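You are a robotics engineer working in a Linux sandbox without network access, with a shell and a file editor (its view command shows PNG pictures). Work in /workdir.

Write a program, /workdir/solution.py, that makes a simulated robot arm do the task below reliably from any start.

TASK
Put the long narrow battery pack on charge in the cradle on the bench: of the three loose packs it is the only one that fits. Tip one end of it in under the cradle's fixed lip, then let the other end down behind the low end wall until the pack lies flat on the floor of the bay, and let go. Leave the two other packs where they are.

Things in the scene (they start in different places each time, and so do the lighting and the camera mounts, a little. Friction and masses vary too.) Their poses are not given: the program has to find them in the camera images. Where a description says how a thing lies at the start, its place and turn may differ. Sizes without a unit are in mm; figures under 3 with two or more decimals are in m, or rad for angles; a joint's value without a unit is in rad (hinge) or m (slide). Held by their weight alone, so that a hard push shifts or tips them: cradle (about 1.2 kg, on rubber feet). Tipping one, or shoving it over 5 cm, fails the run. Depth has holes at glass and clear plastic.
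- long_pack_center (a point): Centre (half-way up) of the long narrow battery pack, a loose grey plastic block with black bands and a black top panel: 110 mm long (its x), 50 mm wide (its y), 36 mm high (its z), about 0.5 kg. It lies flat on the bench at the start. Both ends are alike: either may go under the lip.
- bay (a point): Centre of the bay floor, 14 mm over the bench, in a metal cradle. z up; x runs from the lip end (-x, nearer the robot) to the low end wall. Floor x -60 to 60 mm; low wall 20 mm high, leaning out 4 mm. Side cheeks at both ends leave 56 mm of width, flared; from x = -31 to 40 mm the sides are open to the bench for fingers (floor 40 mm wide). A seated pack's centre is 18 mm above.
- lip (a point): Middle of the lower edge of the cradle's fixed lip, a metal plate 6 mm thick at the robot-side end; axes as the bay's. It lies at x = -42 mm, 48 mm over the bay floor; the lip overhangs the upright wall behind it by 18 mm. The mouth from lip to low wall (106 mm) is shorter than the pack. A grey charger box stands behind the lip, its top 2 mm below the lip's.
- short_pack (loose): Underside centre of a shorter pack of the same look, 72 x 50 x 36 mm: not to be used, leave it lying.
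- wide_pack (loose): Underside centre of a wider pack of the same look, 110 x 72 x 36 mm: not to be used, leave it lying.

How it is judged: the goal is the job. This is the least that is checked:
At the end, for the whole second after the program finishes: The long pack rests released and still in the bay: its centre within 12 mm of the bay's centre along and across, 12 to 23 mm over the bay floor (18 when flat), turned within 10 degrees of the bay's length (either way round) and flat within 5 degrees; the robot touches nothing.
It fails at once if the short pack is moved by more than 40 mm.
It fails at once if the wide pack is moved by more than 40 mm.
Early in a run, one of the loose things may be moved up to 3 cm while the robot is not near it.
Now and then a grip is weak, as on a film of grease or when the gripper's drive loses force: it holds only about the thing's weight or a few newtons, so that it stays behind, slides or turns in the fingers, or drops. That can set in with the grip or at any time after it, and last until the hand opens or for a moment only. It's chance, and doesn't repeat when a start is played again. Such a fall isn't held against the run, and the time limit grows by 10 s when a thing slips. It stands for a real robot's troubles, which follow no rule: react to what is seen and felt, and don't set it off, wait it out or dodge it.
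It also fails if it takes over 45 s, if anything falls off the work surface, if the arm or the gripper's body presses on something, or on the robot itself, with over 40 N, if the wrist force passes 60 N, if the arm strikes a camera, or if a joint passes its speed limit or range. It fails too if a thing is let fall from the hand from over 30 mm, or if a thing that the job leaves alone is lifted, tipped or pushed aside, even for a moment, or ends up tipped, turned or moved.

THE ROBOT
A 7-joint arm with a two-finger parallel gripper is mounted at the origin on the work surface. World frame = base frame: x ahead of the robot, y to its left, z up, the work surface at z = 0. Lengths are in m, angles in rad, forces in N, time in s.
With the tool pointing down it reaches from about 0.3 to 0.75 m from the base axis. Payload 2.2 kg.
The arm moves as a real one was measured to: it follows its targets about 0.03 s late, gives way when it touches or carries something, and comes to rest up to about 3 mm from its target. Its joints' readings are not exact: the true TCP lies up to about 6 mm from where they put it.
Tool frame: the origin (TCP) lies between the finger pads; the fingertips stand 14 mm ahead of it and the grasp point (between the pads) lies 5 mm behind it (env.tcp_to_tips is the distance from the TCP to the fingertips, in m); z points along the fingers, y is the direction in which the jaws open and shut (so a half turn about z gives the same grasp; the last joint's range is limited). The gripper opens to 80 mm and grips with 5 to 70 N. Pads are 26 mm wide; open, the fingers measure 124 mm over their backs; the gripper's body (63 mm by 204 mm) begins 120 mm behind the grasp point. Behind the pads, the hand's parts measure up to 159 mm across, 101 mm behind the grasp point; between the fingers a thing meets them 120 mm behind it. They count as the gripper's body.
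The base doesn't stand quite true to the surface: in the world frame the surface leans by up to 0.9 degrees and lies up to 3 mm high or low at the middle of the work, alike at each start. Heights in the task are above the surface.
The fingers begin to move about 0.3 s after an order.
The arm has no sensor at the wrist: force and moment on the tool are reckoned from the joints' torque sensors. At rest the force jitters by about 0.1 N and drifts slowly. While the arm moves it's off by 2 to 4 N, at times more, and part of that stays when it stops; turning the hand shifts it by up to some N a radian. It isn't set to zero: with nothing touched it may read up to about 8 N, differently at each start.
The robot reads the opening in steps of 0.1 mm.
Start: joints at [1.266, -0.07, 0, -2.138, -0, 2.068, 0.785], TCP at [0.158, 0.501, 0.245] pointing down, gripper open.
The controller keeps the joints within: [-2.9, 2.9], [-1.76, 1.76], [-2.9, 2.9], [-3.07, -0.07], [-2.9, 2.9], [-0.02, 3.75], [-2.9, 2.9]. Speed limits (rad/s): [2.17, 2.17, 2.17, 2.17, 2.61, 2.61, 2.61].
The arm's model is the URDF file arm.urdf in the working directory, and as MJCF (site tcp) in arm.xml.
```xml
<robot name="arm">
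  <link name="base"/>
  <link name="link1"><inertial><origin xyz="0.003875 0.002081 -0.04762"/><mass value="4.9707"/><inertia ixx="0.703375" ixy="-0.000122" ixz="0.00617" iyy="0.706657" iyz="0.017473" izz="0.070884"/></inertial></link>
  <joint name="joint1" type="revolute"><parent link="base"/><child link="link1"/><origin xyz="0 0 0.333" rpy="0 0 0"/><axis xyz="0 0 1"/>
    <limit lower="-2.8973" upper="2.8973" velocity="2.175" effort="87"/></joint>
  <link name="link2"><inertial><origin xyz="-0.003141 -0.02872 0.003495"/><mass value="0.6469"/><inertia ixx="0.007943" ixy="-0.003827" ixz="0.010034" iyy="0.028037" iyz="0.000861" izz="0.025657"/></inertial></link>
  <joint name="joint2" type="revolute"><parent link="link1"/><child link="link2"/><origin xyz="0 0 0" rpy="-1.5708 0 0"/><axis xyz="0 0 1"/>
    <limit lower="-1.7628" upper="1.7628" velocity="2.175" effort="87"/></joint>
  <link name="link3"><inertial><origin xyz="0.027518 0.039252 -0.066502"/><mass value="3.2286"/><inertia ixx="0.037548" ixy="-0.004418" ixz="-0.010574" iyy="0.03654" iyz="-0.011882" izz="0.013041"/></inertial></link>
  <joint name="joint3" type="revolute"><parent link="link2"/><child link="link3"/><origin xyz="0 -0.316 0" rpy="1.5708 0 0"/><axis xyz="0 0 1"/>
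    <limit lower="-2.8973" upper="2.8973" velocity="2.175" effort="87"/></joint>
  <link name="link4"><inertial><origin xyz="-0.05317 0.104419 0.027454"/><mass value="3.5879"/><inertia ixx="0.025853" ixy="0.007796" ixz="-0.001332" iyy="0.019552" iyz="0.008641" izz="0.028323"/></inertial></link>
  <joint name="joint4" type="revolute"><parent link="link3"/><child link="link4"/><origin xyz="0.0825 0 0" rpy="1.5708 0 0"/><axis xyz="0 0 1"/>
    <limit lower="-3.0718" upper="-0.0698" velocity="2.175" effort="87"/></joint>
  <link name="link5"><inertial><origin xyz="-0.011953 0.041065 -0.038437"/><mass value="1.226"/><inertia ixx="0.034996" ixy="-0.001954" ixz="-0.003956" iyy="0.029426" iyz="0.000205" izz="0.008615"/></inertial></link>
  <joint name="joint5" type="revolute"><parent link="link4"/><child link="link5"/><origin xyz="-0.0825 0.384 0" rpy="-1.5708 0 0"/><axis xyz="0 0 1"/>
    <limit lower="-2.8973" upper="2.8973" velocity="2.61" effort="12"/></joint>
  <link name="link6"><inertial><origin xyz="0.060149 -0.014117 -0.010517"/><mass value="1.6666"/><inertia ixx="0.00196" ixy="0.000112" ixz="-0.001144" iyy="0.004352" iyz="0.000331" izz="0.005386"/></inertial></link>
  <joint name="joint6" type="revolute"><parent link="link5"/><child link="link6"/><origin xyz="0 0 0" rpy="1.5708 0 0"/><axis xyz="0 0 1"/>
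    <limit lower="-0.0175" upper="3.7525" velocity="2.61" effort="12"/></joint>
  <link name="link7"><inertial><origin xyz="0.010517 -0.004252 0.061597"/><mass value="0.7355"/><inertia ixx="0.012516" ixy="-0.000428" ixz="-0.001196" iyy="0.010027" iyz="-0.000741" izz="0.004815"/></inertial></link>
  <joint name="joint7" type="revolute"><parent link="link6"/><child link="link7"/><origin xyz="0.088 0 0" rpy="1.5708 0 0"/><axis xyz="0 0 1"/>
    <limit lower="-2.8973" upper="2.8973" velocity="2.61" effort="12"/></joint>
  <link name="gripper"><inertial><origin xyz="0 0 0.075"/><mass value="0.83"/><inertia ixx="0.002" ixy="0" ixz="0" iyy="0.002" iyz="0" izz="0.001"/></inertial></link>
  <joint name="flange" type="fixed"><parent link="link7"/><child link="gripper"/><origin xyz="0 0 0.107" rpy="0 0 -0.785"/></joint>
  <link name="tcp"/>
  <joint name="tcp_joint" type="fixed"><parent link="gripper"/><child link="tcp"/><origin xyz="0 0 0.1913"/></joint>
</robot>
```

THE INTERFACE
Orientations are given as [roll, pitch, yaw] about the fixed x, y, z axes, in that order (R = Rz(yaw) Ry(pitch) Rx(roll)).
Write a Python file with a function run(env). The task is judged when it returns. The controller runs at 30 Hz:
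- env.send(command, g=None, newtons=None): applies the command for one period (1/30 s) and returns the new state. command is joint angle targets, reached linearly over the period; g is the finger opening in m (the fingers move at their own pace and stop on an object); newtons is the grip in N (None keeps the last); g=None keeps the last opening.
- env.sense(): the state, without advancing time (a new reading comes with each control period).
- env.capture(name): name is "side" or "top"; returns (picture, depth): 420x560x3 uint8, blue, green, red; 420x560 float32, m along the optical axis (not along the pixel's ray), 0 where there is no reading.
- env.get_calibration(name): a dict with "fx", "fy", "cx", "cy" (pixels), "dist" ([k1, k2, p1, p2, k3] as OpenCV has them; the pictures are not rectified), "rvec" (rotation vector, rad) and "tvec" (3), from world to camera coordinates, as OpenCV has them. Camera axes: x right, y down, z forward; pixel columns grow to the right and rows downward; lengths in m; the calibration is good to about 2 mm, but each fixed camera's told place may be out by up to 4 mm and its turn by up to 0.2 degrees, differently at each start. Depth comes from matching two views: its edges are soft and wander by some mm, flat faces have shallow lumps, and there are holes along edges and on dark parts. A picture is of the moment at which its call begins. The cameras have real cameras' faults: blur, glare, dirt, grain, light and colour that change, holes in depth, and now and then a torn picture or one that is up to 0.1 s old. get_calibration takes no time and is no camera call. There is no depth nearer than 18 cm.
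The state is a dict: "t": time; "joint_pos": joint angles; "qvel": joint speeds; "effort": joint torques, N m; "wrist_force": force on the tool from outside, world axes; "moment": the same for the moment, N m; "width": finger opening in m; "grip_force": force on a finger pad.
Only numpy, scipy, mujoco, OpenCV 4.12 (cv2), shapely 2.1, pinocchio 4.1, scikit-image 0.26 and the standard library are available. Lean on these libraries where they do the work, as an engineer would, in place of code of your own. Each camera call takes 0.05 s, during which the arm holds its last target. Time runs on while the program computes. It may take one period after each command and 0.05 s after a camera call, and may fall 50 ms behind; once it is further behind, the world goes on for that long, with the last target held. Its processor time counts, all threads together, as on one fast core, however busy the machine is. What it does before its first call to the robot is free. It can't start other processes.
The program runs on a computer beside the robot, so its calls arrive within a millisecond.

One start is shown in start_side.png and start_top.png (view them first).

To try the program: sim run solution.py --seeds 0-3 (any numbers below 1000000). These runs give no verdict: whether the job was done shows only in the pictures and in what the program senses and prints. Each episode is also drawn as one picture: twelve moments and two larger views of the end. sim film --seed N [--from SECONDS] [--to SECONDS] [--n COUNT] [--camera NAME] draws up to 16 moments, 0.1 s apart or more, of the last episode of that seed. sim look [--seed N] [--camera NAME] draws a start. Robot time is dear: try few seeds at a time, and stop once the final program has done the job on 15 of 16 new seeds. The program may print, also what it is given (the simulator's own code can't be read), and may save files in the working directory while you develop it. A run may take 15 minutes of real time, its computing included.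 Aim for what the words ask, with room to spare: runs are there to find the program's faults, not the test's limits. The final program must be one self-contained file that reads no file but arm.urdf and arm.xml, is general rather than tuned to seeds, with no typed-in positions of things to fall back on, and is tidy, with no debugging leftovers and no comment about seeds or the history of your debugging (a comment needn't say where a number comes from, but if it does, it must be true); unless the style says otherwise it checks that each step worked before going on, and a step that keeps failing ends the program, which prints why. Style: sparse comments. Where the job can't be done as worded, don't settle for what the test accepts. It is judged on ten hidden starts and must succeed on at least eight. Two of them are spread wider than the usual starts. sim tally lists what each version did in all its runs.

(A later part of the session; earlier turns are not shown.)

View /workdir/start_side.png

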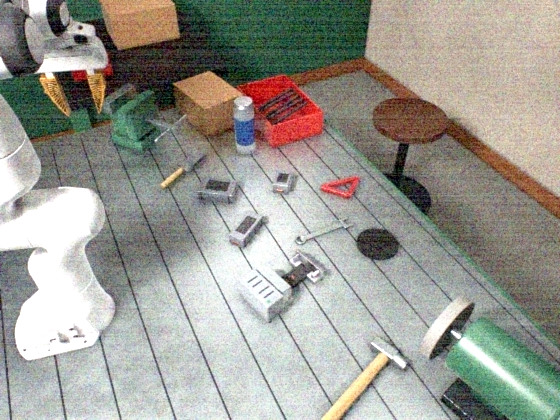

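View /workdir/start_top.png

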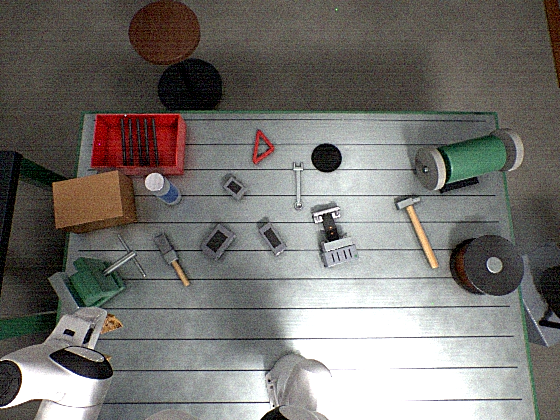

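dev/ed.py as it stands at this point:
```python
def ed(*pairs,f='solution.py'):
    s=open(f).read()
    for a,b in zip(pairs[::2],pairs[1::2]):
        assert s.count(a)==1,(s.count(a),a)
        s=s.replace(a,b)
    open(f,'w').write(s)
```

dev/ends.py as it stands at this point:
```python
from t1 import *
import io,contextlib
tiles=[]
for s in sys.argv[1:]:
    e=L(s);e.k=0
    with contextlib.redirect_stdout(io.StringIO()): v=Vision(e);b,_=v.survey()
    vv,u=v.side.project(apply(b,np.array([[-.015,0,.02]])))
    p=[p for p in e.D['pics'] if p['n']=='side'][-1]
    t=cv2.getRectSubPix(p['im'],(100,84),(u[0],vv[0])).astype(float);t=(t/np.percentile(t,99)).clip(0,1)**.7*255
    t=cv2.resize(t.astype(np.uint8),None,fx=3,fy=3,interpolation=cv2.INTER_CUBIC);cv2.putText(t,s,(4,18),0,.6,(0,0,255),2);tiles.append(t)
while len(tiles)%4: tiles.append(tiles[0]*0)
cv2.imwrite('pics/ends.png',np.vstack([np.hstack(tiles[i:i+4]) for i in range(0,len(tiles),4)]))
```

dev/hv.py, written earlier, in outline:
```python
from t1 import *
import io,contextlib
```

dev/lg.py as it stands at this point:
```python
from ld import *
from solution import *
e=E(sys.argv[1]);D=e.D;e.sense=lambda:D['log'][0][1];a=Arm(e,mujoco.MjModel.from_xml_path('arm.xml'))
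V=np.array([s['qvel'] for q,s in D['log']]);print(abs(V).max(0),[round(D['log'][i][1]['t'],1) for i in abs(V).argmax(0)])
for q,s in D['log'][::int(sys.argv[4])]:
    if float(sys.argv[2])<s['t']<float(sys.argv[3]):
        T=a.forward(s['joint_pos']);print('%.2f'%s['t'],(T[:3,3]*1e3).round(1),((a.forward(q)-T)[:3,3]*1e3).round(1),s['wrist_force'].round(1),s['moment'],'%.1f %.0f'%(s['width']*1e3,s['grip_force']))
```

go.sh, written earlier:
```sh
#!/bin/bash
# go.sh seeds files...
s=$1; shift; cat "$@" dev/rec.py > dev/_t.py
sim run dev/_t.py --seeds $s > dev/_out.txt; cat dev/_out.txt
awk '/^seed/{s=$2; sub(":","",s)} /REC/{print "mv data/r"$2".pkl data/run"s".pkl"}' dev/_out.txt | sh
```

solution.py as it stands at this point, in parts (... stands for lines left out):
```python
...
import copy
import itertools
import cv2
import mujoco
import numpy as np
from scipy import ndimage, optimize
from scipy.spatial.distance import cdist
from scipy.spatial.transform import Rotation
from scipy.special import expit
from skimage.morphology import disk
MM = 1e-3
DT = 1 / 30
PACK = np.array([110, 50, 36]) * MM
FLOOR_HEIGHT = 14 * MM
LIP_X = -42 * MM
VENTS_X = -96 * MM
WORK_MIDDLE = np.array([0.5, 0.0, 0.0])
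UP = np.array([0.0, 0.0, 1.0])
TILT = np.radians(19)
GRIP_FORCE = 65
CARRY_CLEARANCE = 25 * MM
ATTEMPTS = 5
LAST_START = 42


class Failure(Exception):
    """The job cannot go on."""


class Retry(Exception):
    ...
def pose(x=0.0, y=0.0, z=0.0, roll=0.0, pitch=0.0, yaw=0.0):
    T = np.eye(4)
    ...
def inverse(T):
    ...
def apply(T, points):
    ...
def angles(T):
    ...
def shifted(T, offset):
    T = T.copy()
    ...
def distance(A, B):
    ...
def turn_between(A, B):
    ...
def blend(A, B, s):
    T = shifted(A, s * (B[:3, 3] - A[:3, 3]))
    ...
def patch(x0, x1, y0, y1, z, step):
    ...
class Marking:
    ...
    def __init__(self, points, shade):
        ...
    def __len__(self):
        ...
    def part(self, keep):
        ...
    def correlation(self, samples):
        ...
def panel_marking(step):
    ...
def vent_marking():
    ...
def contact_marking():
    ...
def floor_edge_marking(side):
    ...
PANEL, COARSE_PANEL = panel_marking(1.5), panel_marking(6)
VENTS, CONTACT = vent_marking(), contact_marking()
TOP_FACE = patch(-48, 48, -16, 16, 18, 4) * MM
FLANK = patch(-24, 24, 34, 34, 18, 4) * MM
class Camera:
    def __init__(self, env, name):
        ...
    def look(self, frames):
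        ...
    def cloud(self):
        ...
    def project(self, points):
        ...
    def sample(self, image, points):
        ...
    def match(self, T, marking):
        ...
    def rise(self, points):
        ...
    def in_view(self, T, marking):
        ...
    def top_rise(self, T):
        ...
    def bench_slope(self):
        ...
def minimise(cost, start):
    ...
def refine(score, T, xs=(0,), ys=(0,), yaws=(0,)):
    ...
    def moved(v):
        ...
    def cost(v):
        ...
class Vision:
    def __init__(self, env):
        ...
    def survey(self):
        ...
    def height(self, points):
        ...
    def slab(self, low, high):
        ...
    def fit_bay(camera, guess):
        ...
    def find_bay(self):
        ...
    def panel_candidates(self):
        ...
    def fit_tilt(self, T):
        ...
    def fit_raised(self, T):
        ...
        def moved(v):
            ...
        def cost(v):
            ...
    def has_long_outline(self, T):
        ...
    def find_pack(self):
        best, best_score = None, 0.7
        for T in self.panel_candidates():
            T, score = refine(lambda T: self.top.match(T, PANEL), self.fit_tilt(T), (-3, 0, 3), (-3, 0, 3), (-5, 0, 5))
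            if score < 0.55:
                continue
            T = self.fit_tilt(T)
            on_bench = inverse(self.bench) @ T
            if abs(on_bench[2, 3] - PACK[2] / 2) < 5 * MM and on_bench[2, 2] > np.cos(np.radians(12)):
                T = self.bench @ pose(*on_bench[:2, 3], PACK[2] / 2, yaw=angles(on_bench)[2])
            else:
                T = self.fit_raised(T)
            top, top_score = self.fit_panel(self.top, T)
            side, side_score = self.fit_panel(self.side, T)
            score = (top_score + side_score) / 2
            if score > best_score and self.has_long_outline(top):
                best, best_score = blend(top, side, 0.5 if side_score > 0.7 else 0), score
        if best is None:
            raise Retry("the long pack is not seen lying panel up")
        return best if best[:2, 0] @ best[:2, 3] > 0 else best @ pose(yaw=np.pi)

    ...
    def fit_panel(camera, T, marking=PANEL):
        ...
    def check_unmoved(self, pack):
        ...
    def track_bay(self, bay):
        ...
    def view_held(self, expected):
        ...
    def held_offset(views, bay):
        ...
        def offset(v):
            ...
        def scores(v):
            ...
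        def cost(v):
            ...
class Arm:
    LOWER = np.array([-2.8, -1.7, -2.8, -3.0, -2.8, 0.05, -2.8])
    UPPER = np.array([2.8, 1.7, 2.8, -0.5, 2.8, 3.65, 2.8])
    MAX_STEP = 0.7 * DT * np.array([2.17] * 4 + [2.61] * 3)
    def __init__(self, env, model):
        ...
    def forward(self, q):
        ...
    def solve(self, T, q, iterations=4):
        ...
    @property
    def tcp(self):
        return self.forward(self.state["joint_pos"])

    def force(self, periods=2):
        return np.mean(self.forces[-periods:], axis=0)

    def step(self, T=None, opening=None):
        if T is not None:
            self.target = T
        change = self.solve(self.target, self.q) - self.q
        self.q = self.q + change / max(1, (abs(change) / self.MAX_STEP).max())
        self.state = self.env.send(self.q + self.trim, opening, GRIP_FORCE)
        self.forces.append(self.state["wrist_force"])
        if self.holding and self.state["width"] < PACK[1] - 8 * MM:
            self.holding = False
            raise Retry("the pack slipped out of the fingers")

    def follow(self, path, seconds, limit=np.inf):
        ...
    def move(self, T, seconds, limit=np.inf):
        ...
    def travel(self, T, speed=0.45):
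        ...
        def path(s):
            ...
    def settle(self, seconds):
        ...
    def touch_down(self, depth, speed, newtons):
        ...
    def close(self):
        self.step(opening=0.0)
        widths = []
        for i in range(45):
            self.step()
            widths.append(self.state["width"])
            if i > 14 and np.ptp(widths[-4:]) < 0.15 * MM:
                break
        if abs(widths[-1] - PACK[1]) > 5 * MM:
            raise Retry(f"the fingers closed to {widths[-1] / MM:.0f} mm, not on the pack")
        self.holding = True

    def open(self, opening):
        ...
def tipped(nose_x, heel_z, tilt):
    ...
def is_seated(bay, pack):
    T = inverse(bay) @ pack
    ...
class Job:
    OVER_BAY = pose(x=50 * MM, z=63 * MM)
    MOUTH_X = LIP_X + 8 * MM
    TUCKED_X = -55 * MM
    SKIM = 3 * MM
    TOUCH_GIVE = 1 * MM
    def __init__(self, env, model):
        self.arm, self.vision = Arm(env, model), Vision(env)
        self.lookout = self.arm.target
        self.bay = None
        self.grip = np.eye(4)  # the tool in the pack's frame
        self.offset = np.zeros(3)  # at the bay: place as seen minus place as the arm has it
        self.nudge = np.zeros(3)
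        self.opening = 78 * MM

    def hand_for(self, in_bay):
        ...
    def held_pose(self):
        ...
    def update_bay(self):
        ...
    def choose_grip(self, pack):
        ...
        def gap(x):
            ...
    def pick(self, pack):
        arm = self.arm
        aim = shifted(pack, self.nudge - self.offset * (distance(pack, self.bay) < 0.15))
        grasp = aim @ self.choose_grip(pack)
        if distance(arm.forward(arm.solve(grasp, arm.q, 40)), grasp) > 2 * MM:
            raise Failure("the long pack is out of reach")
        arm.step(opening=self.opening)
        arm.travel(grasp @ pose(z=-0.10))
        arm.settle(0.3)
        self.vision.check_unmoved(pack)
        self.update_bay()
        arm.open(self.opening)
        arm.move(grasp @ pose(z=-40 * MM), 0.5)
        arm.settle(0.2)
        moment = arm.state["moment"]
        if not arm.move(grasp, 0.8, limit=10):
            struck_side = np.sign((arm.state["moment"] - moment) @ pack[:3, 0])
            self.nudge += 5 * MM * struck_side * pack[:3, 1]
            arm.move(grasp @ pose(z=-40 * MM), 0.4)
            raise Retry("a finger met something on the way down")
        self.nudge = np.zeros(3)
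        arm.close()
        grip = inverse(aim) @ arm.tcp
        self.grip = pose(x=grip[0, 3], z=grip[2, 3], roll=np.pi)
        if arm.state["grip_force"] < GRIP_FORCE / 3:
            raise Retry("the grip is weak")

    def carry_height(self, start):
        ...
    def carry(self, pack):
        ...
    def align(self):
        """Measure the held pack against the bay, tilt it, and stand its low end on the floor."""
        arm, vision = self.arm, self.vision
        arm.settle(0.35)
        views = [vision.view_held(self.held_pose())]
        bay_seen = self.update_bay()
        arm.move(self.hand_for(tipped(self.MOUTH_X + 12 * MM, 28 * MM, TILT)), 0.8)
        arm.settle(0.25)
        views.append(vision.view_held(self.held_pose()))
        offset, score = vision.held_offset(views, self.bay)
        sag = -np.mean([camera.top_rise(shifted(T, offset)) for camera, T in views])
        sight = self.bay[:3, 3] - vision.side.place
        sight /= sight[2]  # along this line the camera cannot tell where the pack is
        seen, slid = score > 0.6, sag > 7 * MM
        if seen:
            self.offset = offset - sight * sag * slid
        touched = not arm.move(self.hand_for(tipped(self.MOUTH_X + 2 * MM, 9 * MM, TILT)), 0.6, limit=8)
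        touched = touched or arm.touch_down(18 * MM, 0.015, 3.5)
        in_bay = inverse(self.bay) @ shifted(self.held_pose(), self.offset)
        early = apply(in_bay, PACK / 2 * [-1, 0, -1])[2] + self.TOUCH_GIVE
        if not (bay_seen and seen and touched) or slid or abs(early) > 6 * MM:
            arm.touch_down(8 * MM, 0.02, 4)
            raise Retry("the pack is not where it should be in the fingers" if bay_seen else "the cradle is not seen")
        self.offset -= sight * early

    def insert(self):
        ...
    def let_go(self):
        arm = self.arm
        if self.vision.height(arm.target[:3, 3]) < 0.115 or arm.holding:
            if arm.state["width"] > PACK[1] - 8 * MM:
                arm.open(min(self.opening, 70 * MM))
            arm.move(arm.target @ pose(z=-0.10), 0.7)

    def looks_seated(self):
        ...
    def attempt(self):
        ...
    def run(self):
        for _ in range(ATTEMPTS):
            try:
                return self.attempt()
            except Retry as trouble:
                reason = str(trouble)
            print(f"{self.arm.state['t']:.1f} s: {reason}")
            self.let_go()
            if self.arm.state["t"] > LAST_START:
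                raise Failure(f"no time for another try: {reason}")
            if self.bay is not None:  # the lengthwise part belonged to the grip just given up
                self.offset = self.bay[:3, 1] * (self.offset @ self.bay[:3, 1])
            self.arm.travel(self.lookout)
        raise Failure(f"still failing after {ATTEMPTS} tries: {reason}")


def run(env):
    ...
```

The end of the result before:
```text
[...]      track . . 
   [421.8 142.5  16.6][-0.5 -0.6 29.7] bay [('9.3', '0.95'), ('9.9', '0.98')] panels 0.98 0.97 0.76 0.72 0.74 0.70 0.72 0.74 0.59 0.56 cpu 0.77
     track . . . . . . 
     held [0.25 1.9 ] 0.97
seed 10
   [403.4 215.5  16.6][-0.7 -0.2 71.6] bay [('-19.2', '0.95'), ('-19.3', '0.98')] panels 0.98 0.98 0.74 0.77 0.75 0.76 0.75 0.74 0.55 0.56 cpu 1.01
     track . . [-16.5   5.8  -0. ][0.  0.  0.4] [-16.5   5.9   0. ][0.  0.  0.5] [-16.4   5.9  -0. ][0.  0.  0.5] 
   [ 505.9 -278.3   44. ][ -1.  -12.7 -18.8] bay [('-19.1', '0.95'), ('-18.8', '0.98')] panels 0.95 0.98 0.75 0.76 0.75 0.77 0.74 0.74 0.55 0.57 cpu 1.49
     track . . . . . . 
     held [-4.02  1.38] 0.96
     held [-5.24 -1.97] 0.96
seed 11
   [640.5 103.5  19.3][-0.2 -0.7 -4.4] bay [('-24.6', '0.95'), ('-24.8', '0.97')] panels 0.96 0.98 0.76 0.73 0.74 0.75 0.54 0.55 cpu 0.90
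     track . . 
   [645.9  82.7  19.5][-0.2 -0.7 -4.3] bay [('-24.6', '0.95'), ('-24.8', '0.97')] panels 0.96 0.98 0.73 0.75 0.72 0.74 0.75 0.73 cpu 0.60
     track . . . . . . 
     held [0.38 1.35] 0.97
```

```bash
cd /workdir; PYTHONPATH=dev python - <<'E'
from ed import ed
ed("""0.5 if side_score > 0.7 else 0), score
""","""0.5 if side_score > 0.7 else 0), score
            if best_score > 0.9:
                break
""")
E
cat > dev/inj.py <<'E'

_run0=run
def run(env):
    mode=int(open('dev/mode').read()); open('dev/mode','w').write(str(mode+1))
    phase,delay,dur,g=[('carry',1.5,99,.056),('align',.9,99,.056),('align',0.,.12,.0505),('insert',1.4,99,.056),('carry',1.,99,None),('carry',2.1,99,.056)][mode]
    print('INJECT',phase,delay,dur,g)
    S={}; f=getattr(Job,phase); lg=Job.let_go; send=env.send
    def ph(self,*a): S.setdefault('t',env.sense()['t']+delay); return f(self,*a)
    def l(self):
        if 't' in S: S['t']=1e9
        return lg(self)
    setattr(Job,phase,ph); Job.let_go=l
    def snd(q,gg=None,n=None):
        if gg is not None: S['g']=gg
        if 0<env.sense()['t']-S.get('t',1e9)<dur: return send(q,g,5)
        return send(q,S.get('g'),n)
    env.send=snd; _run0(env)
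E
echo 0 > dev/mode; for s in 12 13 14 15 16 17; do dev/go.sh $s solution.py dev/inj.py | grep -v -e REC -e drawn -e 'track_bay 0... $' -e '^1 run'; done; python dev/ends.py 12 13 14 15 16 17
```

View /workdir/pics/ends.png

```text
seed 12: ran (42.7 s, 1.08 s of it while the program computed)
  peaks (forces smoothed over 0.04 s; joint_speed as a share of its limit): {'wrist_N': 14.74, 'joint_speed': 0.72}
  printed:
    INJECT carry 1.5 99 0.056
      # survey bay [ 555.5 -259.5   15.6][  0.1  -0.8 -17.7] pack [511.8  -7.8  18.2][-0.3 -0.8  8.8] rel [-118.   226.5    4. ][ 0.   0.  26.5]
      # check_unmoved changed 169 sc 0.95 d 21.5
      # pick t 3.1 open 78 grip [0. 0. 0.] F 0 w 78.0
    3.1 s: something on the bench has moved
      # survey bay [ 555.4 -259.5   15.6][  0.1  -0.8 -17.7] pack [531.8   1.   18.5][-0.3 -0.8  8.7] rel [-101.5  241.1    4. ][ 0.   0.  26.4]
      # check_unmoved changed 0 sc 0.98 d 0.5
      # pick t 10.9 open 78 grip [-0.84  0.    5.08] F 65 w 47.5
      # align t 18.1 off [-42.29  20.66] sc 0.76 sag 71.7 touched 0 early -6.1 F 0
    18.1 s: the pack is not where it should be in the fingers
      # survey bay [ 555.5 -259.5   15.6][  0.1  -0.8 -17.6] pack [ 558.4 -157.7   19.3][-0.1 -0.8 -7. ] rel [-28.   97.8   4. ][ 0.   0.  10.6]
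      # check_unmoved changed 0 sc 0.98 d 1.7
      # pick t 27.5 open 68 grip [-0.84  0.    5.08] F 0 w 67.8
    27.5 s: a finger met something on the way down
      # survey bay [ 555.5 -259.5   15.6][  0.1  -0.8 -17.6] pack [ 558.4 -157.2   19.3][-0.1 -0.8 -7. ] rel [-28.1  98.4   4. ][ 0.   0.  10.6]
      # check_unmoved changed 0 sc 0.98 d 1.7
      # pick t 37.1 open 68 grip [-0.84  0.    5.08] F 46 w 1.2
    37.1 s: the fingers closed to 1 mm, not on the pack
      # survey cut short TypeError("'NoneType' object is not subscriptable")
    40.2 s: the cradle is not seen
    Stopped: still failing after 5 tries: the cradle is not seen
seed 13: ran (35.28 s, 0.8 s of it while the program computed)
  peaks (forces smoothed over 0.04 s; joint_speed as a share of its limit): {'wrist_N': 8.49, 'joint_speed': 0.69}
  printed:
    INJECT align 0.9 99 0.056
      # survey bay [ 566.4 -267.1   16. ][ -0.1  -0.8 -13.7] pack [445.3 150.9  16.7][ -0.1  -0.8 -15.1] rel [-216.5  377.4    4. ][ 0.   0.  -1.4]
      # check_unmoved changed 0 sc 0.98 d 0.6
      # pick t 5.3 open 78 grip [-0.6   0.    5.02] F 65 w 47.5
      # track_bay 0.97 [ 18.9 -16.7  -0. ][ 0.   0.  -0.2]
      # align t 13.2 off [ -8.46 -14.08] sc 0.97 sag 14.8 touched 0 early -7.5 F 0
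    13.2 s: the pack is not where it should be in the fingers
      # survey bay [ 581.4 -287.6   16.3][ -0.1  -0.8 -13.7] pack [ 617.7 -290.6   48.3][  2.4 -16.6 -12.5] rel [36.4  5.7 31.5][  2.5 -15.9   1.2]
      # check_unmoved changed 0 sc 0.98 d 0.1
      # pick t 23.4 open 78 grip [-0.91  0.   11.38] F 64 w 47.7
      # align t 29.1 off [-3.26  1.12] sc 0.97 sag 0.6 touched 1 early 0.1 F 64
      # insert t 32.4 [-0.1 -0.2 18.1][-0.  -0.1 -0.1] F 64
      # looks_seated True sc 0.95 rise 0.6 [ 0.6 -0.7 18. ][0.  0.  1.2] cradle shift 0.3
    The long pack is seated in the cradle.
seed 14: ran (31.9 s, 0.67 s of it while the program computed)
  peaks (forces smoothed over 0.04 s; joint_speed as a share of its limit): {'wrist_N': 7.36, 'joint_speed': 0.58}
  printed:
    INJECT align 0.0 0.12 0.0505
      # survey bay [ 612.4 -127.7   16.2][-0.5 -0.7 13.7] pack [562.6 338.6  17.2][-0.4 -0.8  9.3] rel [ 61.8 464.9   4. ][ 0.   0.  -4.4]
      # check_unmoved changed 0 sc 0.94 d 1.2
      # pick t 5.3 open 78 grip [-0.56  0.    4.87] F 65 w 47.5
      # track_bay 0.97 [-12.9   7.6   0. ][ 0.   0.  -0.4]
      # align cut short KeyError('offset')
    11.0 s: the pack slipped out of the fingers
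      # survey bay [ 598.  -122.5   16. ][-0.5 -0.7 13.8] pack [ 632.5 -113.5   48. ][ -5.3 -15.9  14.3] rel [36.   0.2 31.6][ -4.8 -15.2   0.3]
      # check_unmoved changed 0 sc 0.98 d 0.2
      # pick t 20.0 open 78 grip [-0.32  0.   11.22] F 65 w 47.5
      # align t 25.8 off [-1.89  1.58] sc 0.91 sag 1.5 touched 1 early 0.8 F 65
      # insert t 29.0 [-0.9 -0.8 18.5][-0.1  0.  -0.1] F 65
      # looks_seated True sc 0.99 rise 0.4 [-1.6 -0.2 18. ][0.  0.  0.3] cradle shift 0.2
    The long pack is seated in the cradle.
seed 15: ran (22.1 s, 0.57 s of it while the program computed)
  peaks (forces smoothed over 0.04 s; joint_speed as a share of its limit): {'wrist_N': 7.04, 'joint_speed': 0.4}
  printed:
    INJECT insert 1.4 99 0.056
      # survey bay [ 475.6 -199.1   14.5][  0.1  -0.8 -24. ] pack [403.3 339.7  15.4][-0.5 -0.6 22. ] rel [-285.5  462.6    4. ][ 0.  0. 46.]
      # check_unmoved changed 168 sc 0.95 d 26.2
      # pick t 2.4 open 78 grip [0. 0. 0.] F 0 w 78.0
    2.4 s: something on the bench has moved
      # survey bay [ 475.6 -199.    14.5][  0.1  -0.8 -24. ] pack [391.2 316.1  15.3][-0.5 -0.6 22. ] rel [-286.6  436.3    4. ][ 0.  0. 46.]
      # check_unmoved changed 0 sc 0.93 d 1.0
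      # pick t 8.8 open 78 grip [-0.69  0.    4.97] F 65 w 47.5
      # align t 16.0 off [0.07 1.66] sc 0.98 sag 1.7 touched 1 early 0.3 F 65
      # insert t 19.3 [ 1.5 -0.2 17.3][ 0.  -0.3  0. ] F 0
      # looks_seated True sc 0.99 rise 1.0 [ 4.3 -0.9 18. ][ 0.   0.  -0.4] cradle shift 0.9
    The long pack is seated in the cradle.
seed 16: ran (18.19 s, 0.29 s of it while the program computed)
  peaks (forces smoothed over 0.04 s; joint_speed as a share of its limit): {'wrist_N': 6.57, 'joint_speed': 0.55}
  printed:
    INJECT carry 1.0 99 None
      # survey bay [ 572.4 -191.7   16.1][ -0.2  -0.9 -10.1] pack [532.5 -36.5  18.7][-0.4 -0.8  9.5] rel [-66.6 145.8   4. ][ 0.   0.  19.6]
      # check_unmoved changed 0 sc 0.97 d 0.2
      # pick t 5.8 open 78 grip [-0.61  0.    5.08] F 65 w 47.5
      # align t 12.1 off [ 1.96 -1.38] sc 0.95 sag 1.0 touched 1 early -1.7 F 5
      # insert t 15.3 [ 0.6 -0.4 19.6][-0.1 -0.2 -0. ] F 5
      # looks_seated True sc 0.99 rise 2.2 [-0.3  0.6 18. ][-0.   0.   0.6] cradle shift 0.3
    The long pack is seated in the cradle.
seed 17: ran (35.07 s, 0.88 s of it while the program computed)
  peaks (forces smoothed over 0.04 s; joint_speed as a share of its limit): {'wrist_N': 6.97, 'joint_speed': 0.65}
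  printed:
    INJECT carry 2.1 99 0.056
      # survey bay [ 589.  -251.5   16.3][-0.1 -0.8 -9. ] pack [644.6 138.5  19.4][-0.8 -0.2 60.1] rel [ -6.1 393.8   4. ][ 0.   0.  69.2]
      # check_unmoved changed 0 sc 0.97 d 1.1
      # pick t 5.7 open 78 grip [-0.75  0.    5.08] F 65 w 47.5
      # track_bay 0.98 [12.7 18.1 -0. ][ 0.   0.  -0.5]
      # track_bay 0.98 [ 0.7  1.5 -0. ][0.  0.  0.4]
      # align t 13.1 off [-26.77 -19.39] sc 0.69 sag 33.0 touched 0 early -6.3 F 2
    13.1 s: the pack is not where it should be in the fingers
      # survey bay [ 605.8 -235.3   16.4][-0.1 -0.8 -9.3] pack [ 626.5 -237.4   45.6][  1.2 -12.6 -20.9] rel [21.2  1.2 28.9][  1.2 -11.8 -11.6]
      # check_unmoved changed 0 sc 0.98 d 0.2
      # pick t 23.1 open 78 grip [-0.38  0.   11.21] F 65 w 47.4
      # align t 28.9 off [-1.59  3.47] sc 0.98 sag 0.5 touched 1 early -0.3 F 65
      # insert t 32.2 [-0.5 -1.  17.9][-0.1 -0.1 -0.1] F 65
      # looks_seated True sc 0.99 rise -0.7 [-0.1 -0.9 18. ][0.  0.  0.9] cradle shift 0.3
    The long pack is seated in the cradle.
```

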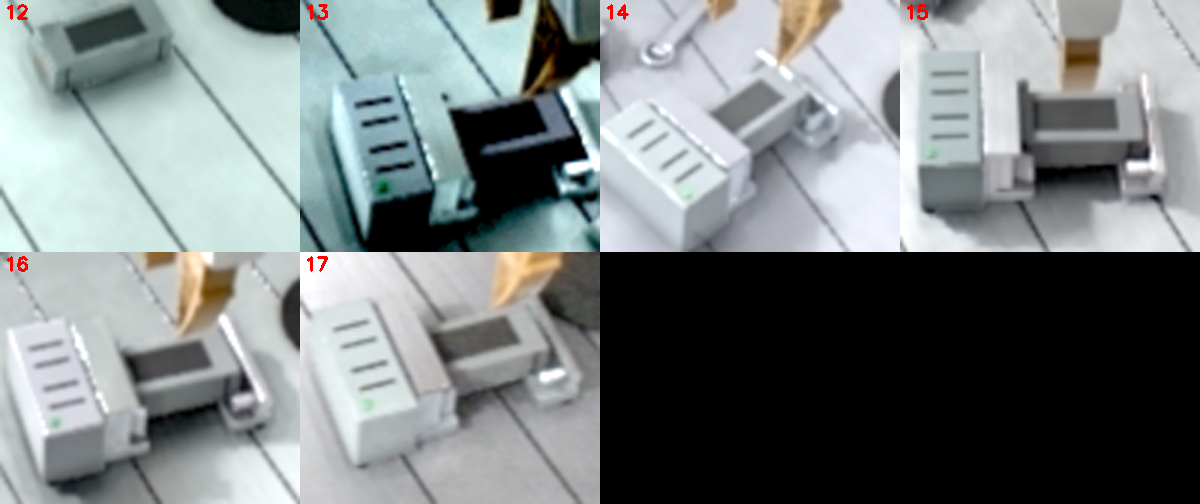

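```bash
cd /workdir; PYTHONPATH=dev python - <<'E'
from ed import ed
ed("""        seen, slid = score > 0.6, sag > 7 * MM
        if seen:
            self.offset = offset - sight * sag * slid
""","""        slid = sag > 8 * MM
        offset -= sight * sag * slid
        seen = score > 0.65 and np.linalg.norm(offset[:2]) < 15 * MM and sag < 28 * MM
        if seen:
            self.offset = offset
""","""        self.offset -= sight * early
""","""        self.offset = offset - sight * early
        self.sideways_offset = self.bay[:3, 1] * (self.offset @ self.bay[:3, 1])
""","""        self.nudge = np.zeros(3)
        self.opening""","""        self.sideways_offset = np.zeros(3)  # its confirmed part that does not depend on the grip
        self.nudge = np.zeros(3)
        self.opening""",
"""            if self.bay is not None:  # the lengthwise part belonged to the grip just given up
                self.offset = self.bay[:3, 1] * (self.offset @ self.bay[:3, 1])
""","""            self.offset = self.sideways_offset
""","""            if arm.state["width"] > PACK[1] - 8 * MM:
                arm.open(min(self.opening, 70 * MM))
""","""            arm.open(min(self.opening, 70 * MM))
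""","LAST_START = 42","LAST_START = 40",
"""        if self.holding and self.state["width"] < PACK[1] - 8 * MM:""","""        if self.holding and not -8 * MM < self.state["width"] - PACK[1] < 5 * MM:""",
"abs(widths[-1] - PACK[1]) > 5 * MM","not -8 * MM < widths[-1] - PACK[1] < 5 * MM")
ed("""not -8 * MM < self.state["width"] - PACK[1] < 5 * MM:""","not self.on_pack():",
"not -8 * MM < widths[-1] - PACK[1] < 5 * MM","not self.on_pack()",
"    def step(self","""    def on_pack(self):
        return -8 * MM < self.state["width"] - PACK[1] < 5 * MM

    def step(self""")
E
cat > dev/t3.py <<'E'
from hv import *
for s in range(18):
    e=L(s);v=Vision(e);e.k=0
    with contextlib.redirect_stdout(io.StringIO()): b,pk=v.survey()
    tall=v.cloud[ndimage.binary_erosion((v.heights>.125)&(v.heights<.3)&(v.cloud[...,0]>.27))]
    d=np.linalg.norm((tall-pk[:3,3])[:,:2],axis=1);t=tall[d.argmin()]
    top=tall[np.linalg.norm((tall-t)[:,:2],axis=1)<.06][:,2].max()
    o=[]
    for T in v.panel_candidates():
        T,sc=refine(lambda T:v.top.match(T,PANEL),v.fit_tilt(T),(-3,0,3),(-3,0,3),(-5,0,5))
        if sc>.6:
            T=v.fit_tilt(T);o.append('%.2f%s'%(sc,'Y' if v.has_long_outline(T) else 'n'))
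    print(s,pk[:2,3],'tall at',t[:2],'h %.3f d %.3f'%(top,d.min()),*o)
E
OMP_NUM_THREADS=1 python dev/t3.py; python dev/lg.py 8 9.0 10 2;  python dev/lg.py 8 16.6 17.6 2
```

```text
0 [0.44 0.21] tall at [0.58 0.39] h 0.192 d 0.224 0.97Y 0.73n 0.69n 0.64n 0.62n
1 [0.47 0.17] tall at [0.56 0.43] h 0.193 d 0.272 0.96Y 0.71n 0.70n 0.74n 0.92Y
2 [0.39 0.38] tall at [0.59 0.44] h 0.190 d 0.211 0.98Y 0.77n 0.73n 0.73n
3 [0.69 0.14] tall at [0.63 0.37] h 0.193 d 0.237 0.97Y 0.74n 0.75n 0.69n
4 [0.56 0.09] tall at [0.61 0.36] h 0.192 d 0.276 0.98Y 0.74n 0.73n
5 [0.49 0.18] tall at [0.59 0.43] h 0.192 d 0.266 0.98Y 0.76n 0.76n 0.77n
6 [0.43 0.24] tall at [0.59 0.43] h 0.192 d 0.252 0.96Y 0.75Y 0.79n 0.74n
7 [0.57 0.05] tall at [0.61 0.4 ] h 0.192 d 0.356 0.97Y 0.74n 0.76n 0.74n
8 [0.43 0.29] tall at [0.59 0.4 ] h 0.195 d 0.190 0.98Y 0.79n 0.72n 0.74n
9 [0.44 0.12] tall at [0.61 0.42] h 0.190 d 0.344 0.98Y 0.74n 0.75n 0.76n
10 [0.4  0.22] tall at [0.6  0.38] h 0.193 d 0.254 0.98Y 0.74n 0.78n 0.75n
11 [0.64 0.1 ] tall at [0.59 0.43] h 0.191 d 0.328 0.97Y 0.76n 0.74n
12 [ 0.51 -0.01] tall at [0.59 0.39] h 0.192 d 0.405 0.97Y 0.70n 0.78n 0.74n 0.95Y
13 [0.45 0.15] tall at [0.6  0.43] h 0.191 d 0.318 0.95Y 0.79n 0.73n 0.70n
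14 [0.56 0.34] tall at [0.6  0.41] h 0.193 d 0.082 0.97Y 0.76n 0.75n
15 [0.4  0.34] tall at [0.56 0.39] h 0.191 d 0.165 0.96Y 0.79n 0.74n 0.81n
16 [ 0.53 -0.04] tall at [ 0.64 -0.47] h 0.196 d 0.441 0.97Y 0.71n 0.76n
17 [0.64 0.14] tall at [0.62 0.39] h 0.193 d 0.249 0.98Y 0.75n 0.77n 0.75n
[0.81 0.65 0.07 0.68 1.65 0.93 1.49] [5.9, 3.3, 2.6, 21.0, 21.3, 21.1, 21.3]
9.02 [448.9 298.8  20.9] [0.6 0.  0.7] [0.1 0.2 2.7] [-0.12  0.2  -0.  ] 74.6 0
9.08 [448.9 298.8  20.9] [0.6 0.  0.7] [0.1 0.5 2.5] [-0.12  0.19  0.01] 68.7 0
9.15 [448.9 298.8  20.9] [0.6 0.  0.8] [0.3 0.4 2.4] [-0.14  0.2  -0.01] 62.4 0
9.22 [448.9 298.8  20.9] [0.5 0.  0.7] [0.  0.  2.6] [-0.14  0.2   0.  ] 55.7 0
9.28 [448.9 298.8  20.9] [0.6 0.  0.7] [-0.2 -0.2  2.5] [-0.31  0.21 -0.14] 49.1 12
9.35 [448.9 298.7  20.9] [0.5 0.1 0.8] [-0.   1.   1.9] [ 0.    0.24 -0.02] 47.5 65
9.42 [448.9 298.7  20.9] [0.5 0.1 0.8] [-0.   0.7  1.9] [-0.01  0.22 -0.04] 47.5 65
9.48 [449.  298.7  20.9] [0.5 0.  1.9] [-0.3  0.8  1.8] [-0.06  0.29 -0.07] 46.7 65
9.55 [449.  298.8  21.3] [ 0.4 -0.   4.8] [-0.4  1.3 -2. ] [-0.03  0.23 -0.08] 47.7 31
9.62 [449.1 298.8  23.7] [ 0.3 -0.1  7.5] [ 0.3  0.7 -2.7] [-0.03  0.26 -0.02] 47.7 30
9.68 [449.5 299.   29.7] [-0.1 -0.2  7.9] [ 0.  -0.  -1.7] [-0.06  0.27  0.04] 47.1 30
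9.75 [449.8 299.1  38.3] [-0.4 -0.3  6.6] [ 1.  -0.4 -2.5] [0.04 0.14 0.09] 44.5 30
9.82 [449.8 299.   47.8] [-0.4 -0.3  1.7] [-0.9 -0.1  4. ] [-0.18  0.33 -0.07] 32.0 0
9.88 [450.1 299.1  54.7] [-0.8 -0.4 -0.7] [0.5 1.6 1.7] [ 0.04  0.02 -0.08] 18.6 0
9.95 [449.6 298.7  58.1] [-0.5 -0.   4. ] [0.2 1.1 0.3] [-0.03  0.12 -0.06] 6.0 0
[0.81 0.65 0.07 0.68 1.65 0.93 1.49] [5.9, 3.3, 2.6, 21.0, 21.3, 21.1, 21.3]
16.61 [453.2 297.5  20.9] [0.5 0.  0.7] [-1.1 -0.7  1.6] [-0.08  0.12 -0.01] 71.9 0
16.68 [453.2 297.4  20.9] [0.5 0.  0.7] [-0.9 -1.1  1.5] [-0.07  0.13  0.01] 65.5 0
16.74 [453.2 297.5  20.9] [0.5 0.  0.7] [-0.8 -0.9  1.5] [-0.08  0.13  0.  ] 59.0 0
16.81 [453.2 297.4  20.9] [0.5 0.  0.7] [-1.1 -0.9  1.5] [-0.07  0.13  0.01] 52.3 0
16.88 [453.2 297.5  20.9] [0.5 0.  0.7] [-0.9 -0.6  1.2] [0.02 0.1  0.01] 46.5 65
16.94 [453.2 297.4  20.9] [0.5 0.  0.7] [-0.9 -0.7  1.1] [-0.01  0.1  -0.01] 46.2 65
17.01 [453.2 297.4  21. ] [0.5 0.  0.7] [-1.  -0.6  1.3] [0.02 0.1  0.01] 46.2 65
17.07 [453.3 297.5  21. ] [0.5 0.  1.9] [-1.  -0.8  0.4] [-0.04  0.16 -0.01] 46.2 65
17.14 [453.3 297.5  21.2] [0.4 0.  5. ] [-0.5 -0.3 -3.3] [-0.07  0.11 -0.02] 46.2 65
17.21 [453.2 297.4  23. ] [0.5 0.1 8.2] [-1.4 -0.4 -5.6] [-0.07  0.12 -0.05] 46.2 65
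17.27 [453.5 297.5  28.4] [ 0.2 -0.1  9.2] [-0.5  0.6 -5.8] [-0.03  0.06 -0.06] 46.2 65
17.34 [454.  297.7  37.1] [-0.3 -0.3  7.9] [ 1.5 -0.4 -3.8] [-0.05  0.08  0.1 ] 46.2 65
17.41 [454.  297.6  46.7] [-0.4 -0.2  6.2] [ 0.7  0.1 -3.3] [-0.01  0.03  0.02] 46.2 65
17.48 [453.7 297.2  55.7] [-0.1  0.1  5.4] [ 0.1  0.4 -2.3] [-0.09  0.15 -0.04] 46.2 65
17.54 [453.4 296.9  63.5] [0.2 0.4 5.6] [-0.1  0.5 -2.8] [-0.07  0.14 -0.04] 46.2 65
```

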